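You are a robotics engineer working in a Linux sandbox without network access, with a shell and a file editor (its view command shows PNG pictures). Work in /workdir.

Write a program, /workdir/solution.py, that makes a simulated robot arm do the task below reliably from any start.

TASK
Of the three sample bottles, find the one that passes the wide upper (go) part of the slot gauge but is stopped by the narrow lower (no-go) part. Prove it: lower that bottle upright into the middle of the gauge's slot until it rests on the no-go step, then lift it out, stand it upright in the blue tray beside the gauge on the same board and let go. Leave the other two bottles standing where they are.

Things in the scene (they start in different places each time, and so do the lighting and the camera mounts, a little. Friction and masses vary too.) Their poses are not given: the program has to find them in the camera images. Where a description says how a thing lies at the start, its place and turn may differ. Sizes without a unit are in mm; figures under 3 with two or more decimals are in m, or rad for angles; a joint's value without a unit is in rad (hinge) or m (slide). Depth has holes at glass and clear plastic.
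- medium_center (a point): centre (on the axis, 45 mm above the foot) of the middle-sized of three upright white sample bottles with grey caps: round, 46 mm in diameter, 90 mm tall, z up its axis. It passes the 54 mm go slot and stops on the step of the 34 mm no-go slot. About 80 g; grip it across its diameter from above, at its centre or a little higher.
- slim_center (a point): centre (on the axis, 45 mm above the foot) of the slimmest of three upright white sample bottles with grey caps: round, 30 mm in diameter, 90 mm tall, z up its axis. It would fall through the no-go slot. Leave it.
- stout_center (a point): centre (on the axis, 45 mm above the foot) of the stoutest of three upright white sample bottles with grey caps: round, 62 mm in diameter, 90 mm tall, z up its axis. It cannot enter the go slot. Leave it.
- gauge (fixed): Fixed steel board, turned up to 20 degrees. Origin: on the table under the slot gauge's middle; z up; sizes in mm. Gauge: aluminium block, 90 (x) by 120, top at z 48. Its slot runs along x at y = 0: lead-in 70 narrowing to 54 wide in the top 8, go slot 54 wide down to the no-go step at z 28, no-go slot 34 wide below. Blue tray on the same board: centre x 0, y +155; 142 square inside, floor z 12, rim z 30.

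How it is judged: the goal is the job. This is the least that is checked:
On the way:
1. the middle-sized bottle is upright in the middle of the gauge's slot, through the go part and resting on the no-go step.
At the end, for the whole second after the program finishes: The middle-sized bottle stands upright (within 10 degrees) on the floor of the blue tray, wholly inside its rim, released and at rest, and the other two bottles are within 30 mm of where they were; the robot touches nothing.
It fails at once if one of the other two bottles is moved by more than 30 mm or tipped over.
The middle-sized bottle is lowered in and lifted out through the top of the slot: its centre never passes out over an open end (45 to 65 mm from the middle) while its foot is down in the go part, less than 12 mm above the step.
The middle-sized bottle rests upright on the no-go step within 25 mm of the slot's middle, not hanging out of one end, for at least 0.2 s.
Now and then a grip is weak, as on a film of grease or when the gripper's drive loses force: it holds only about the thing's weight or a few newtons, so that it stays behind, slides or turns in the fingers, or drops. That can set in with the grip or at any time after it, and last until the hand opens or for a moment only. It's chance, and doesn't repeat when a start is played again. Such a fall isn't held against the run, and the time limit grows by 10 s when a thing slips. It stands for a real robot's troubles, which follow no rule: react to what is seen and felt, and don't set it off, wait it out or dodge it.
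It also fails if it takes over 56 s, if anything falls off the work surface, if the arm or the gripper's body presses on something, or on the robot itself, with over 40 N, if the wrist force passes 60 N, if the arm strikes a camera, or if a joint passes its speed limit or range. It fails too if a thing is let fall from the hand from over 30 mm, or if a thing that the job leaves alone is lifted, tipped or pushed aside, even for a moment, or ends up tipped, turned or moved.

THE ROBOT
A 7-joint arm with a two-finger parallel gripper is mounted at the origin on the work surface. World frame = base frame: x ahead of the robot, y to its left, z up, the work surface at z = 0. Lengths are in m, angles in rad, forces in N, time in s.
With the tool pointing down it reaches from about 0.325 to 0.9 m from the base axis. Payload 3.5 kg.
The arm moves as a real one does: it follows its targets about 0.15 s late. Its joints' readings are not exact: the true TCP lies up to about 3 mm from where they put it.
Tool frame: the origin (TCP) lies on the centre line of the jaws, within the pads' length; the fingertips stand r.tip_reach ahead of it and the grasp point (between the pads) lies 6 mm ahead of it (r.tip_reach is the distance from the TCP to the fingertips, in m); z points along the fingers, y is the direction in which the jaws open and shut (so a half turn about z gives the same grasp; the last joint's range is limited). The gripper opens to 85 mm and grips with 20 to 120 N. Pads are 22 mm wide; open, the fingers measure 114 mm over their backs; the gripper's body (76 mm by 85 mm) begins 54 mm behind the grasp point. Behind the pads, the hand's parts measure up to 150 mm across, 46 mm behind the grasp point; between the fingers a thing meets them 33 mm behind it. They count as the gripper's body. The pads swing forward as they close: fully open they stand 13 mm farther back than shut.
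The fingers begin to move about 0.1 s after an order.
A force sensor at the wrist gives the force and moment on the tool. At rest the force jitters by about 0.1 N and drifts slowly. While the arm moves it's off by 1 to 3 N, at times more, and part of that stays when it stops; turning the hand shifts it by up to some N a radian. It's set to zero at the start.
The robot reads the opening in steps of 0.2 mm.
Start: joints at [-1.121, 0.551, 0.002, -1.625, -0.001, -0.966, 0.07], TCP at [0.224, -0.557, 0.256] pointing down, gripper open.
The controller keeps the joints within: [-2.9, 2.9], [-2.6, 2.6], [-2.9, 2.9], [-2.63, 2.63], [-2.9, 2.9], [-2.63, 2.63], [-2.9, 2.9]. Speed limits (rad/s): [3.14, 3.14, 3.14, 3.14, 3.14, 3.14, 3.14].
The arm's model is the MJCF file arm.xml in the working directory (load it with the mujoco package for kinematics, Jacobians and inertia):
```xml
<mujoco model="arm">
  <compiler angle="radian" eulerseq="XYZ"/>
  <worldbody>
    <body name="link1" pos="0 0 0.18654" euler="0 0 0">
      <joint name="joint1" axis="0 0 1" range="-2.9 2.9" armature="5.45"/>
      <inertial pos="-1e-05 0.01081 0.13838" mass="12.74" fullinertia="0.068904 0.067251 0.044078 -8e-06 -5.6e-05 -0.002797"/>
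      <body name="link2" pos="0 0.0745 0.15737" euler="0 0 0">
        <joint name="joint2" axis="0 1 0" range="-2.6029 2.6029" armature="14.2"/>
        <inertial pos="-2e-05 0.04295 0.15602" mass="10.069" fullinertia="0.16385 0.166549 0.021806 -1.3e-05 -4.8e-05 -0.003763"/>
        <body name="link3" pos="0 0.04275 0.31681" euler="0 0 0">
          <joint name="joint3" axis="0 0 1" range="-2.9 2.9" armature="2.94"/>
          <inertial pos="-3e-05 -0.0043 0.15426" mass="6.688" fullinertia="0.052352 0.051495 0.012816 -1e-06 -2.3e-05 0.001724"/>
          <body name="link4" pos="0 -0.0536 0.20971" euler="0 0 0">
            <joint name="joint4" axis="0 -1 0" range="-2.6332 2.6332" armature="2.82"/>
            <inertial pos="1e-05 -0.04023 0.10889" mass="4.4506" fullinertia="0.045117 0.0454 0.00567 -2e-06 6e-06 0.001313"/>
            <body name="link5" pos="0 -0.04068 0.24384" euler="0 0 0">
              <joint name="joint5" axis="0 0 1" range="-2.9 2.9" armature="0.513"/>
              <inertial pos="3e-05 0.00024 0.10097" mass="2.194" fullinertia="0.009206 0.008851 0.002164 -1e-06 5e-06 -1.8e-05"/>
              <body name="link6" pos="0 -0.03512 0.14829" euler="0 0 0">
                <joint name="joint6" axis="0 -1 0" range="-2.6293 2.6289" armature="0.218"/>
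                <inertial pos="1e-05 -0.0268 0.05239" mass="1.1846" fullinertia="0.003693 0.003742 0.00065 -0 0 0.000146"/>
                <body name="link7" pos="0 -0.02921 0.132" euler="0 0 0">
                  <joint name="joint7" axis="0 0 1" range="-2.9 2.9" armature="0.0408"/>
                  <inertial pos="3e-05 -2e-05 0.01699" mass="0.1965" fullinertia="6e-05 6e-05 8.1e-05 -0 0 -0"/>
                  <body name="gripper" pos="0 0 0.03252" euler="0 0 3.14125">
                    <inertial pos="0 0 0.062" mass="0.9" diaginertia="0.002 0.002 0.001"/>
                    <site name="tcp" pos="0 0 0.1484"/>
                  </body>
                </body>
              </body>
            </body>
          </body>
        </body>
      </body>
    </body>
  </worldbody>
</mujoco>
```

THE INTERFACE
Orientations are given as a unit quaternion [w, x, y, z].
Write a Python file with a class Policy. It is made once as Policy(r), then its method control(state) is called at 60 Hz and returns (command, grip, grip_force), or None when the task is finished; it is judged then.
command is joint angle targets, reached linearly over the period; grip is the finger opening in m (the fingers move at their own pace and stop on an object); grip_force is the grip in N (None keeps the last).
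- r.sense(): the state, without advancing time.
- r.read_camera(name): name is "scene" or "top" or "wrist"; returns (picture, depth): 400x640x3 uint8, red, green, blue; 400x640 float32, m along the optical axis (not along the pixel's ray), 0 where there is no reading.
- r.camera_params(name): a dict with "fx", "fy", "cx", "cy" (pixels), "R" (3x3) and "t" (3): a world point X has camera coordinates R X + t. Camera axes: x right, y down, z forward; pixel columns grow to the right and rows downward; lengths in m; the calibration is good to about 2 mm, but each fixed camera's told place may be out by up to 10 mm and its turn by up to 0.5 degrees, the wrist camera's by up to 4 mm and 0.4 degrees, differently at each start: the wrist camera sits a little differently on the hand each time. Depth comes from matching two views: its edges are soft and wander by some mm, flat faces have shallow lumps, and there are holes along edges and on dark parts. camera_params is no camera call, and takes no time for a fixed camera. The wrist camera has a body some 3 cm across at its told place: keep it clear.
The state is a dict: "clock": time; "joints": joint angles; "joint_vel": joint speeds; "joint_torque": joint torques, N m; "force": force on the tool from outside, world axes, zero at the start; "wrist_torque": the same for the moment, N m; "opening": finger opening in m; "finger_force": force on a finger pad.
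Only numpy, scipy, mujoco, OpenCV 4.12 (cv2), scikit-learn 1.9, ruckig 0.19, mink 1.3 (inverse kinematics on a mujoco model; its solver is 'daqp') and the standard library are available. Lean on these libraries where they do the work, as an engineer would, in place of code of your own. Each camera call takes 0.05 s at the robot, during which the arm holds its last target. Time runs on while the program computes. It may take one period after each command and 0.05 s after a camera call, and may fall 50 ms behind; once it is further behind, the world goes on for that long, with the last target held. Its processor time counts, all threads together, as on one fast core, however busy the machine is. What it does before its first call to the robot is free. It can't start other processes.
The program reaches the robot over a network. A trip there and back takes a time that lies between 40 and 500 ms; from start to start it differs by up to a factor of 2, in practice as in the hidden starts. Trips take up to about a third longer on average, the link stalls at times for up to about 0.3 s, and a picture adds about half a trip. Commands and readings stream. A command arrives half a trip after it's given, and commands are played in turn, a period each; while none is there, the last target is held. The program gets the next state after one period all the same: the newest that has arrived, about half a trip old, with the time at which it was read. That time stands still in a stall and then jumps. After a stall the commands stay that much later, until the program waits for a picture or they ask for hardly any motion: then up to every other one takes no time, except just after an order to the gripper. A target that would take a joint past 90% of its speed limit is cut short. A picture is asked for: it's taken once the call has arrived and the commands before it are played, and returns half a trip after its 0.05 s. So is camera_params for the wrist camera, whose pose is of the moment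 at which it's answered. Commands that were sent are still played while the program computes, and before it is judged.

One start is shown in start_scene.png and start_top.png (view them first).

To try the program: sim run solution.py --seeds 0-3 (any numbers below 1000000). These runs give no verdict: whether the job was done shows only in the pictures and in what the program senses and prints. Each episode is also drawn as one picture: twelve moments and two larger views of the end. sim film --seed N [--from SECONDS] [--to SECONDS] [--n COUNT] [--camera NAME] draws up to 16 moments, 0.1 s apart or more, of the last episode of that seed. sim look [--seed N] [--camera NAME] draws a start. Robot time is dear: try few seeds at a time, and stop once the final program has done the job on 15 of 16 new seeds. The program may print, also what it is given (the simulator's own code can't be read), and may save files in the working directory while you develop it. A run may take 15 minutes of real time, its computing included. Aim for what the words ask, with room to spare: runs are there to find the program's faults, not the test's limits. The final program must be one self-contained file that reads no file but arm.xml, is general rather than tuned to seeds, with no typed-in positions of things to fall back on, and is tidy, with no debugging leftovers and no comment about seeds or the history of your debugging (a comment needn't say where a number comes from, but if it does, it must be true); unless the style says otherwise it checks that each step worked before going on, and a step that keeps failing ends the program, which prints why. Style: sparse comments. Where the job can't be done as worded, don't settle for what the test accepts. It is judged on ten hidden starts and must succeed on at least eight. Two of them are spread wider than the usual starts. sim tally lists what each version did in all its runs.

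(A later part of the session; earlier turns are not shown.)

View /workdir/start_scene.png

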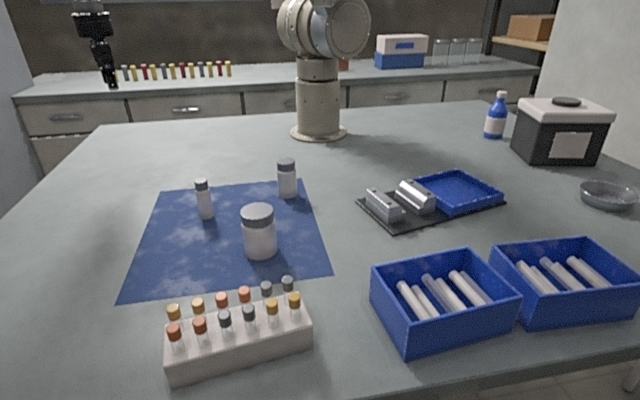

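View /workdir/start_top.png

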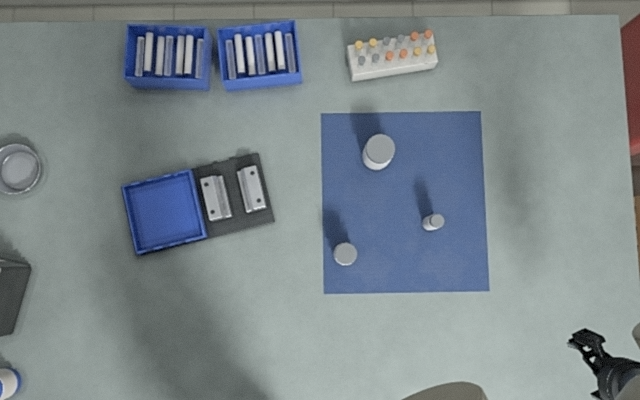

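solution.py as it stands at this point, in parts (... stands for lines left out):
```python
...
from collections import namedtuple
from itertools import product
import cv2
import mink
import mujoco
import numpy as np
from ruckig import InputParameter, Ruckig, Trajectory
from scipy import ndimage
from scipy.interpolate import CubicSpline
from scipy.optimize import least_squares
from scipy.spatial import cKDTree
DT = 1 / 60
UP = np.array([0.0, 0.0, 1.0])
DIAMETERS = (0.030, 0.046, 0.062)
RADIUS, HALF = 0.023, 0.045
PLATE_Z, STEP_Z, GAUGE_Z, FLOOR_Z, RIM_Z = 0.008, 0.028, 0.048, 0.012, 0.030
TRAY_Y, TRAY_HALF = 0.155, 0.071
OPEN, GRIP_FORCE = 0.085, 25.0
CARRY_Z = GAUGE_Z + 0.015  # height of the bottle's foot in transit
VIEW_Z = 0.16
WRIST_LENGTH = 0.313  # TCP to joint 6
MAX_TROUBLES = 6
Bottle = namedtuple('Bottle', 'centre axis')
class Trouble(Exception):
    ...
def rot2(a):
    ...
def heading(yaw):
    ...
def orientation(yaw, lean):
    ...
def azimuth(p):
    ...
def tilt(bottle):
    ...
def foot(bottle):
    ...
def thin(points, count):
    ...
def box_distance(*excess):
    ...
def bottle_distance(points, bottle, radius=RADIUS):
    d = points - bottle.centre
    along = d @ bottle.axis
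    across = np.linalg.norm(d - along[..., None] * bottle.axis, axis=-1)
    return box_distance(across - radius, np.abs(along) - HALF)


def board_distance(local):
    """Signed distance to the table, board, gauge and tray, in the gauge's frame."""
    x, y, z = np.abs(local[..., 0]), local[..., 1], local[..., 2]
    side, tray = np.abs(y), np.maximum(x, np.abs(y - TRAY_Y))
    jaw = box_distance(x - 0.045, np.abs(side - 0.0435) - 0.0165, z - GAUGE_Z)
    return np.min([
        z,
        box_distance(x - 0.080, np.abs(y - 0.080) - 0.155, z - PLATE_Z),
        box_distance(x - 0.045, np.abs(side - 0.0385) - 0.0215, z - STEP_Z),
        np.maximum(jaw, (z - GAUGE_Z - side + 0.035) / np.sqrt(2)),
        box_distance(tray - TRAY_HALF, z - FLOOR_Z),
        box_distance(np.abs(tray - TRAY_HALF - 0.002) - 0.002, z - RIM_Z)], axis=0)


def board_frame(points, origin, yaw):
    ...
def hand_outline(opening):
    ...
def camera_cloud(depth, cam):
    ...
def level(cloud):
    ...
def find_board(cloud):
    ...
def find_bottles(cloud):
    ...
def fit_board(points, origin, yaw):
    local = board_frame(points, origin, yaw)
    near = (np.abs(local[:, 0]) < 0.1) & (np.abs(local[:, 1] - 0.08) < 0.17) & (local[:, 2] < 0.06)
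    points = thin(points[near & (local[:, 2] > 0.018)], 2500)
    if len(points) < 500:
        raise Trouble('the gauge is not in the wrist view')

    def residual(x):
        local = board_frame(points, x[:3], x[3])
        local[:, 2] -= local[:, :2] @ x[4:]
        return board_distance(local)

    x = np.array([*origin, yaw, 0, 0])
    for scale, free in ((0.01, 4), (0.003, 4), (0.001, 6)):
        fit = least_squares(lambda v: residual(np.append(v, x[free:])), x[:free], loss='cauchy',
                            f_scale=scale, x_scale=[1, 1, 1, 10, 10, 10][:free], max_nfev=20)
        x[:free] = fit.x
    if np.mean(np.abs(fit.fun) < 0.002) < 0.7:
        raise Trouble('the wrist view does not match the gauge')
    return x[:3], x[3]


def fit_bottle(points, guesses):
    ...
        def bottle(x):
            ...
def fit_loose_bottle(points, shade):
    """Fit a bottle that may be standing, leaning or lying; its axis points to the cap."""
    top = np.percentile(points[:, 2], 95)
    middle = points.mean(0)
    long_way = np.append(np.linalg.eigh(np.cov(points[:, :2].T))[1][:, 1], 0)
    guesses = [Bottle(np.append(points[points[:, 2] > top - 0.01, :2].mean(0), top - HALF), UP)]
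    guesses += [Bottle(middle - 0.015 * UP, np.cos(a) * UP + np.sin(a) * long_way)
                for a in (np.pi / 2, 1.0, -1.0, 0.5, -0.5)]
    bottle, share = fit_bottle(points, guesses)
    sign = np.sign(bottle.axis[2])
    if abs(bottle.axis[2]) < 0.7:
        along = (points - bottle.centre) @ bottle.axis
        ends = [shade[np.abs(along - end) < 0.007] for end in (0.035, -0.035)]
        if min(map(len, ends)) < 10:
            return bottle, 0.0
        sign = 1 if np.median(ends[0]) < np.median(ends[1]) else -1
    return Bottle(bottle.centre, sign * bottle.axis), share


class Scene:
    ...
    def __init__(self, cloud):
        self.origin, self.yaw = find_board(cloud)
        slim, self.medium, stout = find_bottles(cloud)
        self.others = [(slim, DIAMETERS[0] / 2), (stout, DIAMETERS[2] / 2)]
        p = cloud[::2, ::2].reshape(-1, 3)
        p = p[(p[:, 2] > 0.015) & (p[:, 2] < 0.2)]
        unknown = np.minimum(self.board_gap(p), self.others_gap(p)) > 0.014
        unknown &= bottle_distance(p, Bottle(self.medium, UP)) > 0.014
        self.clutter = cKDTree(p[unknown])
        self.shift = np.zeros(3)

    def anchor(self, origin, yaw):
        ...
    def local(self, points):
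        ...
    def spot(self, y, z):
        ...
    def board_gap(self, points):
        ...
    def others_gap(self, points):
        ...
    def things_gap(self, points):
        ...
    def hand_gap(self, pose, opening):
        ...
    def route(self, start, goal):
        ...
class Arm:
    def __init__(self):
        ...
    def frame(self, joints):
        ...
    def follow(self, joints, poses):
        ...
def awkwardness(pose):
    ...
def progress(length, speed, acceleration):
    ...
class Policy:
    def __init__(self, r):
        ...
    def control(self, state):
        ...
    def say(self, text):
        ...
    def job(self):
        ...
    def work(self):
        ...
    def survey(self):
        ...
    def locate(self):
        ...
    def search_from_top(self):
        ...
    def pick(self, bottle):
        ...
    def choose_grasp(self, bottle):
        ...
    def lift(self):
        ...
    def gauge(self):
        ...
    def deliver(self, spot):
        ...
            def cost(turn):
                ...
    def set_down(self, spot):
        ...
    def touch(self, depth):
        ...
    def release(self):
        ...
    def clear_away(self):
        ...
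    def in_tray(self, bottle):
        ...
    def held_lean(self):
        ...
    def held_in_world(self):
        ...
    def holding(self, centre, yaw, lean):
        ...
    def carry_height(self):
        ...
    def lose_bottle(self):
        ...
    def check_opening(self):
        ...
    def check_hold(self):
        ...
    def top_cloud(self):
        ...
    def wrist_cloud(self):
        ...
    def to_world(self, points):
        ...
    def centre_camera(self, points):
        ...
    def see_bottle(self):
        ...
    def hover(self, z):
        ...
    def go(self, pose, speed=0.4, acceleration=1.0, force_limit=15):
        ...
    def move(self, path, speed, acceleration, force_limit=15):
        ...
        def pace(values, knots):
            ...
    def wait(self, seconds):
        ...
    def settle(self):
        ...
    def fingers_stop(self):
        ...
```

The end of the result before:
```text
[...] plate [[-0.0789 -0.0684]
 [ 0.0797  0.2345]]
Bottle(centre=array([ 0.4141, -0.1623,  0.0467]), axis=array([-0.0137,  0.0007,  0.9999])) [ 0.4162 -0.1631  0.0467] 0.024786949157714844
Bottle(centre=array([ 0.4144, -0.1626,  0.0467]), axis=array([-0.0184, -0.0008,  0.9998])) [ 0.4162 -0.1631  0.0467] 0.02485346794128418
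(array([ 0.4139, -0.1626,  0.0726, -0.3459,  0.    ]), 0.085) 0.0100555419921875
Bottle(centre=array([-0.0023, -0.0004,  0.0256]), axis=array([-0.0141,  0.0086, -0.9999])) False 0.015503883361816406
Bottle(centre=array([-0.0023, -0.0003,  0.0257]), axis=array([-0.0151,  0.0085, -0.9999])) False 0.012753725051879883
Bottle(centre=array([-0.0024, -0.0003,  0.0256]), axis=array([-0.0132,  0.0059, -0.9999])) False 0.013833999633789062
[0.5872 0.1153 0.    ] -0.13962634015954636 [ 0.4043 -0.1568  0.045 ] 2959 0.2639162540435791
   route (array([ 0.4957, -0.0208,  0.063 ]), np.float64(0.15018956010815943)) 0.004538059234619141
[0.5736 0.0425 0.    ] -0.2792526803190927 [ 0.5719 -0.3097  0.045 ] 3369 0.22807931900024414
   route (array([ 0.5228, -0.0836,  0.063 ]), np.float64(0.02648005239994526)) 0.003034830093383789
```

```bash
cd /workdir; python3 - <<'E'
s=open('solution.py').read()
s=s.replace("np.abs(y - 0.080) - 0.155","np.abs(y - 0.0825) - 0.1525")
s=s.replace("""        unknown = np.minimum(self.board_gap(p), self.others_gap(p)) > 0.014
        unknown &= bottle_distance(p, Bottle(self.medium, UP)) > 0.014
""","""        on_board = (np.abs(self.local(p)[:, :2] - (0, 0.08)) < (0.1, 0.18)).all(1)
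        bottles = np.minimum(self.others_gap(p), bottle_distance(p, Bottle(self.medium, UP)))
        unknown = ~on_board & (bottles > 0.04)
""")
open('solution.py','w').write(s)
E
cat >> dev/off.py <<'E'
        pts,_=p.wrist_cloud();pts=pts[(np.abs(pts[:,1])<.0205)&(np.linalg.norm(pts,axis=1)<.08)&(pts[:,2]>-.016)&(pts[:,0]>.008)]
        for z in np.arange(-.016,.065,.005):
            Q=pts[(pts[:,2]>z)&(pts[:,2]<z+.005)]
            if len(Q)>20: print('z %.3f'%z,len(Q),'%.4f'%np.median(np.hypot(Q[:,0]+.0023,Q[:,1])), least_squares(lambda x:np.hypot(Q[:,0]-x[0],Q[:,1]-x[1])-x[2],[0,0,.023],loss='cauchy',f_scale=.0005).x)
E
OMP_NUM_THREADS=1 python3 dev/off.py | grep -E "route|^z"
```

```text
   route (array([ 0.6063, -0.1287,  0.063 ]), np.float64(0.15477752538566866)) 0.0037479400634765625
   route (array([0.5721, 0.0923, 0.063 ]), np.float64(0.055142738169840784)) 0.0036287307739257812
   route (array([ 0.4391, -0.1291,  0.063 ]), np.float64(0.04563523462638918)) 0.003696441650390625
z -0.016 136 0.0222 [-0.0015  0.      0.0215]
z -0.011 124 0.0222 [-0.0015 -0.0001  0.0215]
z -0.006 102 0.0222 [-0.0012 -0.0002  0.0212]
z -0.001 82 0.0221 [-0.0015 -0.0001  0.0213]
z 0.004 166 0.0228 [-0.0016  0.0001  0.0222]
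z 0.009 79 0.0233 [-0.0015 -0.      0.0225]
z 0.014 68 0.0233 [-0.0031 -0.0003  0.024 ]
z 0.019 56 0.0232 [-0.001   0.      0.0221]
z 0.024 45 0.0231 [-0.0049  0.0002  0.0256]
z 0.029 48 0.0233 [-0.0016 -0.0001  0.0226]
z 0.034 45 0.0233 [-0.0011  0.0001  0.0222]
z 0.039 43 0.0233 [-0.0019  0.0003  0.0229]
z 0.044 36 0.0234 [-0.0016  0.0001  0.0227]
z 0.049 29 0.0233 [-0.0015  0.      0.0225]
z 0.054 22 0.0232 [-0.0022  0.0005  0.0231]
z 0.059 21 0.0231 [-0.0044  0.0009  0.025 ]
z 0.064 32 0.0232 [-0.0015  0.0009  0.0224]
   route (array([ 0.4984, -0.0778,  0.063 ]), np.float64(0.14238906681305738)) 0.0035865306854248047
z -0.016 135 0.0223 [-0.0013 -0.0002  0.0213]
z -0.011 112 0.0223 [-0.0007 -0.0002  0.0208]
z -0.006 94 0.0222 [-0.001  -0.0002  0.021 ]
z -0.001 137 0.0220 [-0.0025 -0.      0.0222]
z 0.004 137 0.0230 [-0.0014 -0.0003  0.0223]
z 0.009 83 0.0234 [-0.0012 -0.0003  0.0224]
z 0.014 56 0.0234 [-0.0015 -0.0006  0.0226]
z 0.019 54 0.0232 [-0.0013 -0.0006  0.0223]
z 0.024 54 0.0232 [-0.0004 -0.0006  0.0214]
z 0.029 48 0.0233 [-0.0007 -0.0004  0.0219]
z 0.034 46 0.0233 [ 0.0006 -0.0004  0.0207]
z 0.039 34 0.0234 [ 0.0003 -0.0002  0.0209]
z 0.044 31 0.0233 [-0.0002 -0.0006  0.0213]
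z 0.049 28 0.0231 [-0.0009 -0.0006  0.0218]
z 0.054 27 0.0232 [-0.0001 -0.0011  0.021 ]
z 0.059 25 0.0233 [ 0.0004 -0.0013  0.0205]
z 0.064 79 0.0244 [-0.0025 -0.001   0.0233]
   route (array([ 0.4957, -0.0208,  0.063 ]), np.float64(0.15018956010815943)) 0.003809213638305664
   route (array([ 0.5228, -0.1336,  0.063 ]), np.float64(0.055806420861326415)) 0.002870798110961914
```

```bash
cd /workdir; python3 - <<'E'
s=open('solution.py').read()
s=s.replace("""    return box_distance(across - radius, np.abs(along) - HALF)
""","""    cap = 0.001 * np.clip((along - 0.021) / 0.004, 0, 1)  # the cap is a little narrower
    return box_distance(across + cap - radius, np.abs(along) - HALF)
""")
s=s.replace("""    bottle, share = fit_bottle(points, guesses)
    sign""","""    bottle, _ = fit_bottle(points, guesses)
    sign""")
s=s.replace("    return Bottle(bottle.centre, sign * bottle.axis), share","    return fit_bottle(points, [Bottle(bottle.centre, sign * bottle.axis)])")
open('solution.py','w').write(s)
E
OMP_NUM_THREADS=1 python3 dev/off.py | grep -E "Bottle"
cat > dev/trace.py <<'E'
import pickle, numpy as np
exec(open('/workdir/solution.py').read())
np.set_printoptions(precision=4,suppress=True)
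Base=Policy
class Policy(Base):
    def __init__(s,r):
        s.log=[];s.pics=[];super().__init__(r)
    def control(s,st):
        out=super().control(st)
        s.log.append((st,s.pose.copy(),s.grip))
        if out is None:
            n='/workdir/dev/t_%d.pkl'%int(s.scene.origin[0]*1e4); pickle.dump((s.log,s.pics),open(n,'wb')); print(n)
        return out
    def check_hold(s):
        super().check_hold(); s.say('  hold c=%s lean=%.3f slip=%s z=%.3f op=%.4f ff=%.1f F=%s'%((s.held.centre*1e3).round(1),s.held_lean(),s.slipped,s.pose[2],s.state['opening'],s.state['finger_force'],s.state['force'].round(1)))
    def wrist_cloud(s):
        o=super().wrist_cloud(); s.pics.append((s.state['clock'],o[0].astype('f4'),o[1].astype('u1'),s.state['joints'])); return o
    def see_bottle(s):
        b=super().see_bottle(); s.say('  see %s'%(b and (b.centre,b.axis.round(2),'local',s.scene.local(foot(b))),)); return b
    def choose_grasp(s,b):
        g=super().choose_grasp(b); s.say('  grasp %s gap %s'%(g,np.array(s.scene.hand_gap(*g)))); return g
    def touch(s,d):
        z=s.pose[2]; f=yield from super().touch(d); s.say('  touch %s after %.1f mm'%(f,(z-s.pose[2])*1e3)); return f
E
sim run dev/trace.py --seeds 0-3
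```

```text
Bottle(centre=array([ 0.5179, -0.2772,  0.0453]), axis=array([-0.0015, -0.0065,  1.    ])) [ 0.5148 -0.2781  0.0453] 0.024181127548217773
Bottle(centre=array([ 0.5181, -0.2771,  0.0454]), axis=array([-0.0055,  0.0006,  1.    ])) [ 0.5148 -0.2781  0.0453] 0.025757789611816406
Bottle(centre=array([-0.0021,  0.0001,  0.0266]), axis=array([-0.0013, -0.0057, -1.    ])) False 0.014541149139404297
Bottle(centre=array([-0.0021,  0.0002,  0.0266]), axis=array([-0.0012, -0.0098, -1.    ])) False 0.012732505798339844
Bottle(centre=array([-0.0021,  0.0002,  0.0266]), axis=array([ 0.0006, -0.0071, -1.    ])) False 0.012968778610229492
seed 0: ran (24.37 s, 0.37 s of it while the program computed)
  peaks (forces smoothed over 0.04 s; joint_speed as a share of its limit): {'wrist_N': 7.45, 'joint_speed': 0.32}
  printed:
      5.3 s    see (array([ 0.4146, -0.1626,  0.0467]), array([-0.  , -0.01,  1.  ]), 'local', array([-0.0825, -0.2055,  0.    ]))
      5.3 s    grasp (array([ 0.4145, -0.1628,  0.0727, -0.3481,  0.    ]), 0.085) gap [0.059  0.1378]
      8.0 s    hold c=[-0.1 -0.2 26.5] lean=0.002 slip=False z=0.073 op=0.0455 ff=26.0 F=[-0.4  0.1  2.7]
      9.3 s    hold c=[-0.1 -0.1 26.5] lean=-0.001 slip=False z=0.136 op=0.0455 ff=25.7 F=[-0.4 -0.2 -1.1]
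     11.1 s    hold c=[-0.1 -0.3 26.6] lean=-0.002 slip=False z=0.136 op=0.0455 ff=25.7 F=[-0.7 -0.3 -1. ]
     12.0 s    hold c=[-0.2 -0.2 26.5] lean=-0.001 slip=False z=0.113 op=0.0455 ff=25.7 F=[-0.2 -0.1 -1. ]
     14.2 s    touch True after 3.5 mm
     14.8 s    hold c=[-0.1 -0.3 26.5] lean=-0.000 slip=False z=0.101 op=0.0455 ff=26.3 F=[-1.9  0.3  6. ]
     14.8 s  the bottle rests on the no-go step, off its middle by [-0.   0.3 -0.5] mm
     15.9 s    hold c=[-0.1 -0.1 26.5] lean=-0.000 slip=False z=0.136 op=0.0455 ff=25.7 F=[-0.4  0.  -0.9]
     17.4 s    hold c=[-0.1 -0.2 26.6] lean=-0.002 slip=False z=0.136 op=0.0455 ff=25.7 F=[-0.3 -0.3 -0.8]
     18.5 s    hold c=[-0.1 -0.1 26.6] lean=-0.000 slip=False z=0.097 op=0.0455 ff=25.7 F=[-0.5  0.1 -0.6]
     20.8 s    touch True after 3.7 mm
     23.0 s    see (array([0.6154, 0.1487, 0.0585]), array([ 0., -0.,  1.]), 'local', array([-0.    ,  0.1553,  0.0117]))
     23.0 s  done: the bottle was stopped by the no-go step and stands in the tray
    /workdir/dev/t_5623.pkl
seed 1: ran (24.86 s, 0.36 s of it while the program computed)
  peaks (forces smoothed over 0.04 s; joint_speed as a share of its limit): {'wrist_N': 7.38, 'joint_speed': 0.33}
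  printed:
      5.8 s    see (array([ 0.5181, -0.2772,  0.0454]), array([-0.  , -0.01,  1.  ]), 'local', array([-0.1551, -0.3341,  0.0001]))
      5.8 s    grasp (array([ 0.518 , -0.2774,  0.0714,  0.3058,  0.    ]), 0.085) gap [0.0591 0.057 ]
      8.4 s    hold c=[ 0.3 -0.3 26.1] lean=-0.000 slip=False z=0.071 op=0.0455 ff=25.9 F=[0.5 1.  2. ]
      9.7 s    hold c=[ 0.4 -0.1 26.2] lean=-0.002 slip=False z=0.134 op=0.0455 ff=25.7 F=[ 0.3  0.8 -0.7]
     12.3 s    hold c=[ 0.4 -0.1 26.2] lean=-0.001 slip=False z=0.135 op=0.0455 ff=25.7 F=[ 0.4  0.5 -0.8]
     13.2 s    hold c=[ 0.3 -0.1 26.2] lean=-0.002 slip=False z=0.112 op=0.0455 ff=25.7 F=[ 0.2  0.6 -0.6]
     15.1 s    touch True after 2.9 mm
     15.8 s    hold c=[ 0.2 -0.2 26.2] lean=-0.000 slip=False z=0.100 op=0.0455 ff=26.2 F=[-0.8  1.   5.7]
     15.8 s  the bottle rests on the no-go step, off its middle by [-0.1  0.3  0. ] mm
     16.8 s    hold c=[ 0.4  0.  26.2] lean=-0.003 slip=False z=0.135 op=0.0455 ff=25.7 F=[ 0.   0.7 -0.8]
     18.3 s    hold c=[ 0.3 -0.1 26.2] lean=-0.002 slip=False z=0.135 op=0.0455 ff=25.7 F=[ 0.6  0.5 -0.6]
     19.4 s    hold c=[ 0.3  0.1 26.2] lean=0.000 slip=False z=0.095 op=0.0455 ff=25.7 F=[ 0.6  0.5 -0.9]
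     21.4 s    touch True after 3.0 mm
     23.5 s    see (array([0.5192, 0.2365, 0.0575]), array([-0.  , -0.01,  1.  ]), 'local', array([0.0005, 0.1556, 0.0121]))
     23.5 s  done: the bottle was stopped by the no-go step and stands in the tray
    /workdir/dev/t_5656.pkl
seed 2: ran (26.62 s, 0.36 s of it while the program computed)
  peaks (forces smoothed over 0.04 s; joint_speed as a share of its limit): {'wrist_N': 6.8, 'joint_speed': 0.36}
  printed:
      5.6 s    see (array([ 0.5241, -0.292 ,  0.0447]), array([0.  , 0.01, 1.  ]), 'local', array([ 0.1337, -0.3375, -0.0003]))
      5.6 s    grasp (array([ 0.5241, -0.2919,  0.0707, -0.299 ,  0.    ]), 0.085) gap [0.0587 0.0476]
      8.3 s    hold c=[ 0.1 -0.1 26.4] lean=-0.003 slip=False z=0.071 op=0.0455 ff=25.8 F=[0.5 0.2 1.1]
      9.6 s    hold c=[ 0.   0.1 26.4] lean=-0.001 slip=False z=0.135 op=0.0455 ff=25.7 F=[-0.   0.  -1.2]
     13.3 s    hold c=[ 0.1 -0.  26.3] lean=-0.001 slip=False z=0.134 op=0.0455 ff=25.7 F=[ 0.2  0.1 -1.1]
     14.2 s    hold c=[ 0.1  0.  26.4] lean=-0.003 slip=False z=0.111 op=0.0455 ff=25.7 F=[ 0.1  0.1 -1. ]
     16.3 s    touch True after 3.4 mm
     17.1 s    hold c=[ 0.1  0.1 26.3] lean=-0.001 slip=False z=0.099 op=0.0455 ff=26.3 F=[-1.   1.1  6.7]
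     17.1 s  the bottle rests on the no-go step, off its middle by [-0.2 -0.1 -0.4] mm
     18.1 s    hold c=[ 0.2  0.2 26.3] lean=-0.005 slip=False z=0.134 op=0.0455 ff=25.7 F=[ 0.5  0.2 -1. ]
     19.7 s    hold c=[ 0.   0.1 26.4] lean=-0.001 slip=False z=0.135 op=0.0455 ff=25.7 F=[-0.  -0.1 -1.1]
     21.0 s    hold c=[ 0.  -0.1 26.4] lean=-0.002 slip=False z=0.095 op=0.0455 ff=25.7 F=[ 0.3  0.2 -0.9]
     23.1 s    touch True after 3.5 mm
     25.2 s    see (array([0.5416, 0.2177, 0.0567]), array([-0.,  0.,  1.]), 'local', array([0.0003, 0.1549, 0.0117]))
     25.2 s  done: the bottle was stopped by the no-go step and stands in the tray
    /workdir/dev/t_4957.pkl
seed 3: ran (32.63 s, 0.34 s of it while the program computed)
  peaks (forces smoothed over 0.04 s; joint_speed as a share of its limit): {'wrist_N': 6.62, 'joint_speed': 0.31}
  printed:
      4.8 s    see (array([ 0.6748, -0.207 ,  0.0459]), array([-0.  , -0.01,  1.  ]), 'local', array([ 0.1281, -0.1697, -0.0003]))
      4.8 s    grasp (array([ 0.6748, -0.2072,  0.0719,  0.0481,  0.    ]), 0.085) gap [0.0587 0.1156]
      7.4 s    hold c=[ 0.1 -0.2 26.1] lean=0.002 slip=False z=0.072 op=0.0455 ff=26.0 F=[0.2 0.4 1.3]
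      8.8 s    hold c=[ 1.4 -0.  30.2] lean=-0.015 slip=True z=0.135 op=0.0453 ff=29.4 F=[-0.1  0.1 -1.5]
     10.3 s    hold c=[ 1.4  0.2 30.2] lean=-0.014 slip=True z=0.088 op=0.0453 ff=29.4 F=[-0.3 -0.4 -1.1]
     12.3 s    touch True after 2.8 mm
     14.0 s  trouble: the bottle slipped on the way up
     14.4 s    see (array([ 0.6749, -0.2065,  0.0458]), array([-0.  , -0.01,  1.  ]), 'local', array([ 0.1284, -0.1691, -0.0003]))
     14.4 s    grasp (array([ 0.6749, -0.2068,  0.0718,  0.0481,  0.    ]), 0.085) gap [0.0587 0.1159]
     17.2 s    hold c=[ 0.1  0.  26. ] lean=0.001 slip=True z=0.072 op=0.0455 ff=25.9 F=[-0.   0.5  1.4]
     18.5 s    hold c=[ 0.1 -0.1 26. ] lean=-0.001 slip=False z=0.135 op=0.0455 ff=25.7 F=[ 0.2 -0.2 -1.2]
     20.2 s    hold c=[ 0.1 -0.  25.9] lean=0.001 slip=False z=0.135 op=0.0455 ff=25.7 F=[ 0.1 -0.1 -1.2]
     21.1 s    hold c=[ 0.2  0.1 25.9] lean=-0.001 slip=False z=0.112 op=0.0455 ff=25.7 F=[-0.1  0.1 -0.9]
     23.0 s    touch True after 2.9 mm
     23.7 s    hold c=[ 0.1 -0.1 25.8] lean=0.002 slip=False z=0.100 op=0.0455 ff=26.3 F=[-1.1  0.7  6. ]
     23.7 s  the bottle rests on the no-go step, off its middle by [-0.3  0.2  0.2] mm
     24.7 s    hold c=[ 0.1  0.1 25.9] lean=0.001 slip=False z=0.135 op=0.0455 ff=25.7 F=[ 0.2 -0.  -1.2]
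     26.2 s    hold c=[ 0.1  0.1 25.9] lean=-0.000 slip=False z=0.135 op=0.0455 ff=25.7 F=[ 0.2 -0.  -1.3]
     27.3 s    hold c=[ 0.1  0.1 25.9] lean=-0.000 slip=False z=0.096 op=0.0455 ff=25.7 F=[-0.2  0.2 -1.1]
     29.2 s    touch True after 2.9 mm
     31.2 s    see (array([0.5313, 0.112 , 0.0582]), array([ 0.  , -0.01,  1.  ]), 'local', array([-0.    ,  0.1558,  0.012 ]))
     31.2 s  done: the bottle was stopped by the no-go step and stands in the tray
    /workdir/dev/t_5387.pkl
seed 0 drawn, picture: /workdir/pics/film_12_0.png
seed 1 drawn, picture: /workdir/pics/film_12_1.png
seed 2 drawn, picture: /workdir/pics/film_12_2.png
seed 3 drawn, picture: /workdir/pics/film_12_3.png
4 run
Traceback (most recent call last):
  File "/workdir/dev/off.py", line 20, in <module>
    print('    ',fit_board(W,fb[0]+np.random.uniform(-1,1,3)*(.02,.02,.005),fb[1]+np.random.uniform(-.06,.06)))
                 ~~~~~~~~~^^^^^^^^^^^^^^^^^^^^^^^^^^^^^^^^^^^^^^^^^^^^^^^^^^^^^^^^^^^^^^^^^^^^^^^^^^^^^^^^^^^^
  File "/workdir/solution.py", line 203, in fit_board
    raise Trouble('the wrist view does not match the gauge')
solution.Trouble: the wrist view does not match the gauge
```

View /workdir/pics/film_12_3.png

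```bash
cd /workdir; python3 - <<'E'
s=open('solution.py').read()
s=s.replace("""    x = np.array([*origin, yaw, 0, 0])
    for scale, free in ((0.01, 4), (0.003, 4), (0.001, 6)):
""","""    starts = origin + np.stack(np.mgrid[-4:5, -6:7, :1], -1).reshape(-1, 1, 3) * (0.006, 0.004, 0)
    misfit = np.abs(board_distance(board_frame(thin(points, 300), starts, yaw)))
    x = np.array([*starts[np.minimum(misfit, 0.012).sum(1).argmin(), 0], yaw, 0, 0])
    for scale, free in ((0.003, 4), (0.001, 6)):
""")
open('solution.py','w').write(s)
E
cat > dev/off2.py <<'E'
import sys,pickle,glob,time,numpy as np
sys.path.insert(0,'.')
from solution import *
np.set_printoptions(precision=4,suppress=True)
A=Arm()
for f,o,y in (('5623',(.5624,.0028,0),-.346),('5656',(.5655,.0884,0),.305)):
    log,pics=pickle.load(open('dev/t_%s.pkl'%f,'rb'));_,P,_,q=pics[0];p,R=A.frame(q);W=p+P[P[:,2]>.04]@R.T
    o,y=fit_board(W,np.array(o),y);bad=0;e=[];t=time.time()
    for k in range(60):
        try: a,b=fit_board(W,o+np.random.uniform(-1,1,3)*(.022,.022,.006),y+np.random.uniform(-.07,.07));e.append([*(a-o),b-y])
        except Trouble: bad+=1
    print(bad,np.abs(e).max(0),(time.time()-t)/60)
log,_=pickle.load(open('dev/t_5387.pkl','rb'))
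for st,p,g in log[::3]:
    if 7.3<st['clock']<9.2: print('%.2f %.3f'%(st['clock'],p[2]),st['opening'],round(st['finger_force'],1),st['force'].round(1))
E
OMP_NUM_THREADS=1 python3 dev/off2.py
```

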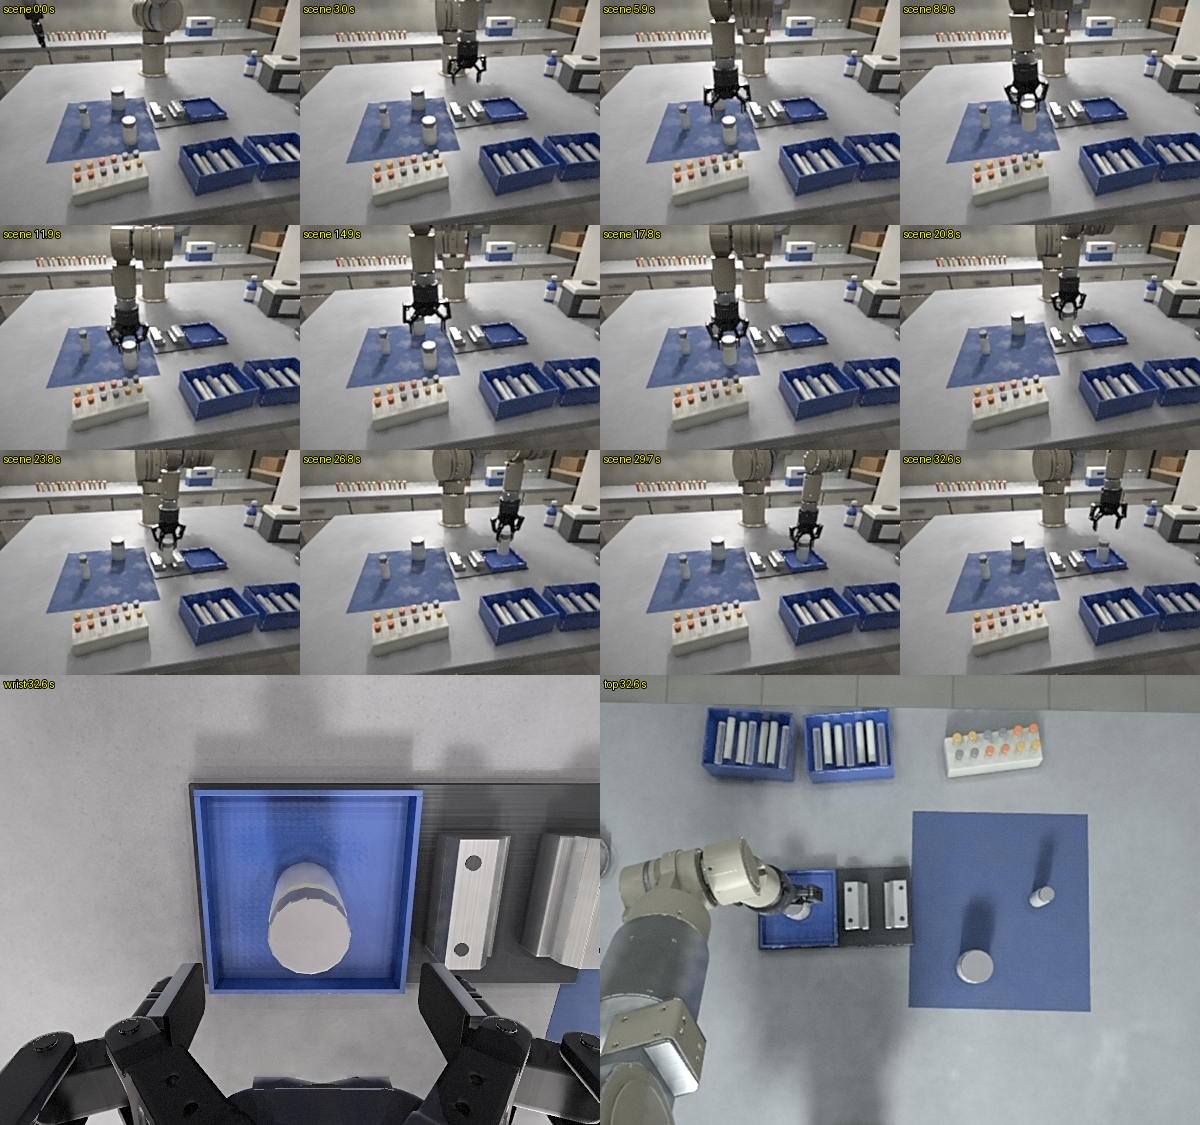

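```text
0 [0.0001 0.0001 0.0001 0.0007] 0.0412393053372701
0 [0.003  0.001  0.0001 0.004 ] 0.04761728048324585
7.48 0.072 0.045496 26.0 [-0.1  0.1  1.8]
7.54 0.073 0.045496 26.0 [0.2 0.4 2. ]
7.59 0.074 0.045496 26.0 [0.1 0.2 1.6]
7.64 0.076 0.045738 9.4 [0.  0.2 0.5]
7.68 0.079 0.045738 8.4 [0.  0.4 0.6]
7.74 0.083 0.045738 8.1 [ 0.3  0.2 -0.3]
7.78 0.088 0.045738 8.0 [ 0.4 -0.5 -0.8]
7.84 0.093 0.045738 8.0 [-0.5 -0.6 -1.5]
7.88 0.098 0.045738 7.9 [-0.  -0.5 -0.8]
7.93 0.103 0.045254 29.4 [-0.8  0.4 -1.2]
7.98 0.108 0.045254 29.4 [-0.7 -0.  -1.2]
8.03 0.113 0.045254 29.4 [-0.2 -0.4 -1.2]
8.08 0.118 0.045254 29.4 [ 0.6  0.2 -1. ]
8.13 0.123 0.045254 29.4 [-0.4 -0.6 -0.9]
8.19 0.127 0.045254 29.4 [-0.3 -0.5 -1.1]
8.23 0.130 0.045254 29.4 [-0.3  0.4 -0.8]
8.28 0.133 0.045254 29.4 [-0.3  0.4 -0.7]
8.34 0.134 0.045254 29.4 [-0.2 -0.5 -1. ]
8.39 0.135 0.045254 29.4 [-0.6 -0.8 -0.2]
8.44 0.135 0.045254 29.4 [ 0.3  0.1 -0.5]
8.48 0.135 0.045254 29.4 [ 0.2 -0.1 -0.5]
8.53 0.135 0.045254 29.4 [ 0.1 -0.2 -0.8]
8.59 0.135 0.045254 29.4 [ 0.2  0.1 -0.9]
8.78 0.135 0.045254 29.4 [-0.1  0.2 -1.2]
8.83 0.135 0.045254 29.4 [-0.2  0.1 -0.9]
8.88 0.135 0.045254 29.4 [-0.1 -0.1 -1.4]
8.94 0.135 0.045254 29.4 [-0.   0.2 -1.4]
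8.98 0.135 0.045254 29.4 [ 0.2 -0.1 -1.3]
9.04 0.135 0.045254 29.4 [-0.   0.4 -1.3]
9.08 0.135 0.045254 29.4 [ 0.1  0.6 -1.4]
9.13 0.135 0.045254 29.4 [ 0.1 -0.  -1.5]
9.18 0.135 0.045254 29.4 [ 0.1 -0.2 -1.1]
```

```bash
cd /workdir; cat > dev/mock.py <<'E'
import sys,pickle,glob,time,numpy as np,collections
sys.path.insert(0,'.')
from solution import *
np.set_printoptions(precision=3,suppress=True)
files=sorted(glob.glob('dev/g_*.pkl'));Ds=[pickle.load(open(f,'rb')) for f in files]
Ss=[Scene(level((camera_cloud(D['top'][1],D['top'][2])-D['top'][2]['t'])@D['top'][2]['R'])) for D in Ds]
class R:
    def sense(s): return Ds[0]['s']
    def camera_params(s,n): return Ds[0][n][2]
class P(Policy):
    def say(s,t): s.msgs.append(t)
    def see_bottle(s): return s.true
    def check_hold(s): pass
    def touch(s,d):
        yield from s.go(s.pose-(0,0,.003,0,0),.004,.1); return True
    def release(s):
        s.true=s.held_in_world(); yield from super().release()
def one(seed):
    rng=np.random.default_rng(seed);sc=Ss[seed%6];kind=['table','table','tray','slot'][seed//6%4]
    while 1:
        ax=heading(rng.uniform(-np.pi,np.pi))
        if kind=='table': c=np.array([rng.uniform(.4,.72),rng.uniform(-.35,.3),.023])
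        elif kind=='tray': c=sc.spot(TRAY_Y,.035)+np.append(rng.uniform(-.048,.048,2),0)
        else: ax=heading(sc.yaw)*rng.choice([-1,1]);c=sc.spot(0,.0436)+ax*rng.uniform(-.03,.03);break
        e=c+np.linspace(-.04,.04,9)[:,None]*ax
        if sc.board_gap(e+.001*UP).min()>.022 and sc.things_gap(e).min()>.035:break
    p=P(R());p.msgs=[];p.scene=sc;p.true=Bottle(c,ax);p.last_seen=c;p.gauged=bool(seed%5==0)
    st=dict(Ds[0]['s']);op=.085;t=0;vmax=0;gmin=[1,1];qmax=np.zeros(7);rw=1
    while 1:
        out=p.control(st)
        if out is None:break
        t+=DT;vmax=max(vmax,np.abs(out[0]-st['joints']).max()/DT);qmax=np.maximum(qmax,np.abs(out[0]))
        op+=np.clip(max(out[1],.0455)-op,-.0023,.0023);st=dict(st,clock=t,joints=out[0].copy(),opening=op)
        if int(t*60)%4==0: gmin=np.minimum(gmin,sc.hand_gap(p.pose,op))
    return seed,kind,c,azimuth(ax),t,vmax,gmin,qmax,[m for m in p.msgs if 'rests' not in m]
if __name__=='__main__':
    from multiprocessing import Pool
    res=Pool(4).map(one,range(192));n=collections.Counter()
    for s,k,c,a,t,v,g,q,m in res:
        ok=m[-1].startswith('done');n[k,ok]+=1
        if len(m)>1 or v>2.3 or g[0]<0 or g[1]<.003: print(s,k,c,'%.2f t=%.1f v=%.1f'%(a,t,v),g,q,m[0],ok)
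    print(n,np.percentile([r[4] for r in res],[50,90,100]),np.max([r[7] for r in res],0))
E
OMP_NUM_THREADS=1 python3 dev/mock.py
```

```text
0 table [ 0.486 -0.323  0.023] 0.86 t=3.4 v=0.7 [0.148 0.06 ] [1.121 0.649 0.004 1.788 0.003 0.965 0.583] trouble: no room for the hand at the bottle False
1 table [ 0.5   -0.075  0.023] 2.82 t=3.8 v=0.8 [0.104 0.06 ] [1.121 0.56  0.004 2.042 0.004 0.965 0.217] trouble: no room for the hand at the bottle False
5 table [ 0.417 -0.101  0.023] -1.35 t=3.7 v=0.9 [0.131 0.051] [1.121 0.56  0.005 2.175 0.004 0.965 0.143] trouble: no room for the hand at the bottle False
9 table [ 0.694 -0.333  0.023] 2.26 t=3.7 v=0.7 [0.148 0.063] [1.121 0.931 0.004 1.655 0.004 1.079 0.079] trouble: no room for the hand at the bottle False
15 tray [0.655 0.136 0.035] 1.21 t=21.8 v=1.9 [-0.002  0.056] [1.121 1.205 0.261 2.013 1.358 1.493 2.545] done: the bottle was stopped by the no-go step and stands in the tray True
18 slot [ 0.554 -0.046  0.044] -3.07 t=4.0 v=0.8 [0.1   0.063] [1.121 0.613 0.005 1.986 0.005 0.965 0.076] trouble: no room for the hand at the bottle False
19 slot [0.521 0.069 0.044] 2.86 t=4.1 v=0.9 [0.1   0.077] [1.121 0.575 0.004 2.111 0.004 0.965 0.494] trouble: no room for the hand at the bottle False
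20 slot [0.586 0.112 0.044] -2.79 t=4.4 v=0.8 [0.1   0.045] [1.121 0.666 0.005 2.052 0.004 0.965 0.088] trouble: no room for the hand at the bottle False
21 slot [0.56  0.009 0.044] 2.79 t=4.1 v=0.8 [0.1   0.077] [1.121 0.618 0.004 2.019 0.004 0.965 0.444] trouble: no room for the hand at the bottle False
22 slot [0.563 0.119 0.044] -0.14 t=4.3 v=0.9 [0.1   0.044] [1.121 0.637 0.005 2.084 0.004 0.965 0.426] trouble: no room for the hand at the bottle False
23 slot [0.595 0.036 0.044] 2.86 t=4.2 v=0.8 [0.1  0.05] [1.121 0.665 0.005 1.993 0.004 0.965 0.414] trouble: no room for the hand at the bottle False
24 table [ 0.413 -0.134  0.023] 0.64 t=10.4 v=1.8 [0.004 0.041] [1.189 0.975 0.303 2.255 1.275 1.076 2.841] trouble: a pose is out of reach False
28 table [ 0.416 -0.136  0.023] -2.94 t=49.8 v=2.1 [0.115 0.044] [1.142 0.56  0.93  2.626 1.178 0.965 1.934] trouble: a pose is out of reach False
30 table [ 0.683 -0.249  0.023] 0.04 t=13.1 v=1.9 [0.019 0.018] [1.121 1.292 0.35  1.92  2.044 1.695 2.84 ] trouble: a pose is out of reach False
32 table [0.62  0.282 0.023] -1.11 t=32.4 v=1.8 [-0.001  0.046] [1.121 1.114 0.273 2.101 0.816 1.43  2.607] done: the bottle was stopped by the no-go step and stands in the tray True
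33 table [ 0.574 -0.219  0.023] 1.61 t=3.6 v=0.7 [0.138 0.065] [1.121 0.689 0.004 1.804 0.004 0.965 0.079] trouble: no room for the hand at the bottle False
42 slot [ 0.562 -0.046  0.044] 0.07 t=4.0 v=0.8 [0.1   0.063] [1.121 0.623 0.005 1.975 0.005 0.965 0.075] trouble: no room for the hand at the bottle False
43 slot [0.535 0.065 0.044] 2.86 t=4.1 v=0.9 [0.1   0.077] [1.121 0.592 0.005 2.088 0.004 0.965 0.48 ] trouble: no room for the hand at the bottle False
44 slot [0.559 0.102 0.044] 0.35 t=4.3 v=0.9 [0.1   0.045] [1.121 0.629 0.005 2.08  0.004 0.965 0.092] trouble: no room for the hand at the bottle False
45 slot [ 0.586 -0.     0.044] -0.35 t=4.1 v=0.8 [0.1   0.077] [1.121 0.652 0.005 1.979 0.004 0.965 0.423] trouble: no room for the hand at the bottle False
46 slot [0.601 0.113 0.044] 3.00 t=4.3 v=0.9 [0.1   0.044] [1.121 0.685 0.005 2.035 0.004 0.965 0.405] trouble: no room for the hand at the bottle False
47 slot [0.572 0.043 0.044] -0.28 t=4.1 v=0.8 [0.1  0.05] [1.121 0.635 0.005 2.027 0.004 0.965 0.431] trouble: no room for the hand at the bottle False
48 table [ 0.498 -0.336  0.023] 1.51 t=33.0 v=1.8 [0.019 0.001] [1.121 1.244 0.381 1.971 0.656 1.904 1.859] done: the bottle was stopped by the no-go step and stands in the tray True
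49 table [ 0.59  -0.095  0.023] -0.86 t=9.5 v=1.9 [0.012 0.026] [1.121 1.682 1.081 1.989 0.438 1.276 1.602] trouble: a pose is out of reach False
55 table [ 0.703 -0.306  0.023] 1.28 t=3.8 v=0.7 [0.148 0.069] [1.121 0.926 0.004 1.663 0.004 1.073 0.075] trouble: no room for the hand at the bottle False
57 table [ 0.526 -0.248  0.023] -1.00 t=3.5 v=0.7 [0.148 0.069] [1.121 0.646 0.004 1.828 0.004 0.965 0.07 ] trouble: no room for the hand at the bottle False
59 table [ 0.711 -0.283  0.023] -3.11 t=3.8 v=0.7 [0.148 0.037] [1.121 0.923 0.004 1.671 0.004 1.07  0.08 ] trouble: no room for the hand at the bottle False
60 tray [0.532 0.079 0.035] 0.46 t=7.6 v=1.7 [0.004 0.063] [1.121 1.231 0.021 2.102 0.102 1.778 0.177] trouble: a pose is out of reach False
66 slot [ 0.566 -0.046  0.044] -3.07 t=4.0 v=0.8 [0.1   0.063] [1.121 0.628 0.005 1.97  0.004 0.965 0.074] trouble: no room for the hand at the bottle False
67 slot [0.508 0.072 0.044] -0.28 t=4.1 v=0.9 [0.1   0.078] [1.121 0.561 0.005 2.13  0.004 0.965 0.505] trouble: no room for the hand at the bottle False
68 slot [0.574 0.108 0.044] 0.35 t=4.3 v=0.8 [0.1   0.045] [1.121 0.65  0.005 2.064 0.004 0.965 0.09 ] trouble: no room for the hand at the bottle False
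69 slot [ 0.592 -0.002  0.044] -0.35 t=4.1 v=0.8 [0.1   0.076] [1.121 0.66  0.005 1.97  0.004 0.965 0.419] trouble: no room for the hand at the bottle False
70 slot [0.598 0.114 0.044] 3.00 t=4.3 v=0.9 [0.1   0.044] [1.121 0.681 0.005 2.039 0.004 0.965 0.406] trouble: no room for the hand at the bottle False
71 slot [0.559 0.047 0.044] 2.86 t=4.1 v=0.9 [0.1   0.051] [1.121 0.619 0.005 2.046 0.004 0.965 0.441] trouble: no room for the hand at the bottle False
74 table [ 0.581 -0.009  0.023] 1.06 t=4.1 v=0.8 [0.1   0.044] [1.121 0.645 0.005 1.979 0.003 0.965 0.29 ] trouble: no room for the hand at the bottle False
82 table [0.498 0.269 0.023] -1.73 t=4.6 v=1.0 [0.116 0.029] [1.121 0.625 0.005 2.234 0.004 0.965 0.713] trouble: no room for the hand at the bottle False
86 tray [0.478 0.228 0.035] -0.99 t=35.9 v=2.0 [-0.001  0.046] [1.15  1.064 0.291 2.245 1.539 1.068 2.843] done: the bottle was stopped by the no-go step and stands in the tray True
87 tray [0.618 0.121 0.035] -0.12 t=33.6 v=2.0 [-0.002  0.052] [1.121 1.095 0.605 2.173 2.731 1.434 2.505] done: the bottle was stopped by the no-go step and stands in the tray True
90 slot [ 0.539 -0.047  0.044] -3.07 t=3.9 v=0.8 [0.1   0.063] [1.121 0.595 0.005 2.005 0.004 0.965 0.077] trouble: no room for the hand at the bottle False
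91 slot [0.489 0.078 0.044] 2.86 t=4.1 v=0.9 [0.1   0.079] [1.121 0.56  0.005 2.162 0.004 0.965 0.525] trouble: no room for the hand at the bottle False
92 slot [0.556 0.101 0.044] 0.35 t=4.3 v=0.9 [0.1   0.045] [1.121 0.625 0.005 2.083 0.004 0.965 0.093] trouble: no room for the hand at the bottle False
93 slot [0.569 0.006 0.044] -0.35 t=4.1 v=0.8 [0.1   0.077] [1.121 0.63  0.004 2.004 0.004 0.965 0.436] trouble: no room for the hand at the bottle False
94 slot [0.6   0.113 0.044] -0.14 t=4.3 v=0.9 [0.1   0.044] [1.121 0.685 0.005 2.036 0.004 0.965 0.405] trouble: no room for the hand at the bottle False
95 slot [0.589 0.038 0.044] 2.86 t=4.2 v=0.8 [0.1  0.05] [1.121 0.658 0.005 2.001 0.004 0.965 0.418] trouble: no room for the hand at the bottle False
101 table [0.494 0.25  0.023] 0.57 t=8.3 v=1.4 [0.001 0.04 ] [1.121 1.28  0.025 2.232 0.121 1.869 0.826] trouble: a pose is out of reach False
111 tray [0.593 0.151 0.035] -2.18 t=32.4 v=2.1 [-0.     0.065] [1.121 1.426 1.015 2.381 2.847 1.767 2.841] done: the bottle was stopped by the no-go step and stands in the tray True
112 tray [0.606 0.274 0.035] -0.05 t=7.8 v=1.3 [0.005 0.044] [1.121 1.141 0.03  2.111 0.145 1.495 0.642] trouble: a pose is out of reach False
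114 slot [ 0.536 -0.048  0.044] 0.07 t=3.9 v=0.8 [0.1   0.063] [1.121 0.591 0.005 2.009 0.004 0.965 0.077] trouble: no room for the hand at the bottle False
115 slot [0.505 0.073 0.044] 2.86 t=4.1 v=0.9 [0.1   0.078] [1.121 0.56  0.005 2.136 0.004 0.965 0.509] trouble: no room for the hand at the bottle False
117 slot [0.566 0.007 0.044] 2.79 t=4.1 v=0.8 [0.1   0.077] [1.121 0.625 0.004 2.01  0.004 0.965 0.439] trouble: no room for the hand at the bottle False
118 slot [0.574 0.117 0.044] -0.14 t=4.3 v=0.9 [0.1   0.044] [1.121 0.651 0.005 2.069 0.004 0.965 0.419] trouble: no room for the hand at the bottle False
119 slot [0.592 0.037 0.044] -0.28 t=4.2 v=0.8 [0.1  0.05] [1.121 0.661 0.005 1.998 0.004 0.965 0.416] trouble: no room for the hand at the bottle False
130 table [ 0.425 -0.151  0.023] -0.29 t=6.8 v=1.2 [0.005 0.033] [1.121 0.913 0.006 2.116 0.014 1.084 0.106] trouble: a pose is out of reach False
138 slot [ 0.544 -0.047  0.044] 0.07 t=4.0 v=0.8 [0.1   0.063] [1.121 0.6   0.005 1.998 0.004 0.965 0.076] trouble: no room for the hand at the bottle False
139 slot [0.487 0.078 0.044] -0.28 t=4.1 v=1.0 [0.1   0.079] [1.121 0.56  0.005 2.165 0.004 0.965 0.527] trouble: no room for the hand at the bottle False
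140 slot [0.576 0.108 0.044] 0.35 t=4.3 v=0.8 [0.1   0.045] [1.121 0.652 0.005 2.062 0.004 0.965 0.089] trouble: no room for the hand at the bottle False
141 slot [0.543 0.015 0.044] -0.35 t=4.0 v=0.9 [0.1   0.072] [1.121 0.598 0.005 2.045 0.004 0.965 0.457] trouble: no room for the hand at the bottle False
142 slot [0.596 0.114 0.044] -0.14 t=4.3 v=0.9 [0.1   0.044] [1.121 0.679 0.005 2.041 0.004 0.965 0.407] trouble: no room for the hand at the bottle False
143 slot [0.574 0.042 0.044] -0.28 t=4.1 v=0.8 [0.1  0.05] [1.121 0.638 0.005 2.023 0.004 0.965 0.429] trouble: no room for the hand at the bottle False
144 table [ 0.495 -0.303  0.023] -2.56 t=3.4 v=0.6 [0.148 0.063] [1.121 0.644 0.004 1.804 0.003 0.965 0.545] trouble: no room for the hand at the bottle False
147 table [ 0.586 -0.269  0.023] -2.62 t=3.6 v=0.7 [0.148 0.058] [1.121 0.731 0.004 1.745 0.004 0.965 0.07 ] trouble: no room for the hand at the bottle False
162 slot [ 0.549 -0.047  0.044] 0.07 t=4.0 v=0.8 [0.1   0.063] [1.121 0.607 0.005 1.992 0.004 0.965 0.075] trouble: no room for the hand at the bottle False
163 slot [0.504 0.074 0.044] 2.86 t=4.1 v=0.9 [0.1   0.078] [1.121 0.56  0.005 2.138 0.004 0.965 0.51 ] trouble: no room for the hand at the bottle False
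164 slot [0.572 0.107 0.044] -2.79 t=4.3 v=0.8 [0.1   0.045] [1.121 0.647 0.005 2.066 0.004 0.965 0.09 ] trouble: no room for the hand at the bottle False
165 slot [ 0.587 -0.     0.044] -0.35 t=4.1 v=0.8 [0.1   0.077] [1.121 0.653 0.005 1.978 0.004 0.965 0.423] trouble: no room for the hand at the bottle False
166 slot [0.575 0.117 0.044] 3.00 t=4.3 v=0.9 [0.1   0.044] [1.121 0.653 0.005 2.068 0.004 0.965 0.418] trouble: no room for the hand at the bottle False
167 slot [0.578 0.041 0.044] -0.28 t=4.1 v=0.8 [0.1  0.05] [1.121 0.643 0.005 2.017 0.004 0.965 0.426] trouble: no room for the hand at the bottle False
168 table [0.412 0.181 0.023] -1.44 t=4.3 v=1.1 [0.121 0.026] [1.121 0.56  0.005 2.322 0.005 0.965 0.441] trouble: no room for the hand at the bottle False
175 table [ 0.568 -0.302  0.023] 0.40 t=9.7 v=1.8 [0.005 0.007] [1.121 1.095 0.17  1.925 1.671 1.252 2.796] trouble: a pose is out of reach False
176 table [ 0.663 -0.116  0.023] 2.32 t=4.0 v=0.7 [0.148 0.042] [1.121 0.773 0.004 1.81  0.003 0.965 0.458] trouble: no room for the hand at the bottle False
177 table [ 0.663 -0.241  0.023] 0.24 t=11.7 v=1.9 [0.005 0.005] [1.121 1.234 0.278 1.938 2.067 1.538 2.84 ] trouble: a pose is out of reach False
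179 table [ 0.681 -0.095  0.023] -1.13 t=32.8 v=1.8 [0.019 0.002] [1.121 1.199 0.31  1.927 1.465 1.356 2.84 ] done: the bottle was stopped by the no-go step and stands in the tray True
184 tray [0.617 0.305 0.035] -3.03 t=35.1 v=1.9 [-0.001  0.044] [1.121 1.156 0.519 2.114 0.839 1.715 1.014] done: the bottle was stopped by the no-go step and stands in the tray True
185 tray [0.644 0.178 0.035] -1.63 t=17.7 v=1.8 [-0.001  0.051] [1.121 1.063 0.174 2.026 0.904 1.166 2.468] done: the bottle was stopped by the no-go step and stands in the tray True
186 slot [ 0.518 -0.049  0.044] -3.07 t=3.9 v=0.8 [0.1   0.063] [1.121 0.569 0.005 2.035 0.005 0.965 0.08 ] trouble: no room for the hand at the bottle False
187 slot [0.508 0.072 0.044] -0.28 t=4.1 v=0.9 [0.1   0.078] [1.121 0.56  0.005 2.131 0.004 0.965 0.506] trouble: no room for the hand at the bottle False
188 slot [0.584 0.111 0.044] 0.35 t=4.4 v=0.8 [0.1   0.045] [1.121 0.662 0.005 2.055 0.004 0.965 0.088] trouble: no room for the hand at the bottle False
189 slot [0.569 0.006 0.044] -0.35 t=4.1 v=0.8 [0.1   0.077] [1.121 0.63  0.004 2.004 0.004 0.965 0.436] trouble: no room for the hand at the bottle False
191 slot [0.597 0.036 0.044] 2.86 t=4.2 v=0.8 [0.1  0.05] [1.121 0.667 0.005 1.991 0.004 0.965 0.413] trouble: no room for the hand at the bottle False
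Counter({('table', True): 74, ('tray', True): 46, ('slot', False): 46, ('table', False): 22, ('tray', False): 2, ('slot', True): 2}) [30.608 35.932 49.767] [1.578 1.83  1.149 2.626 2.847 2.302 2.872]
```

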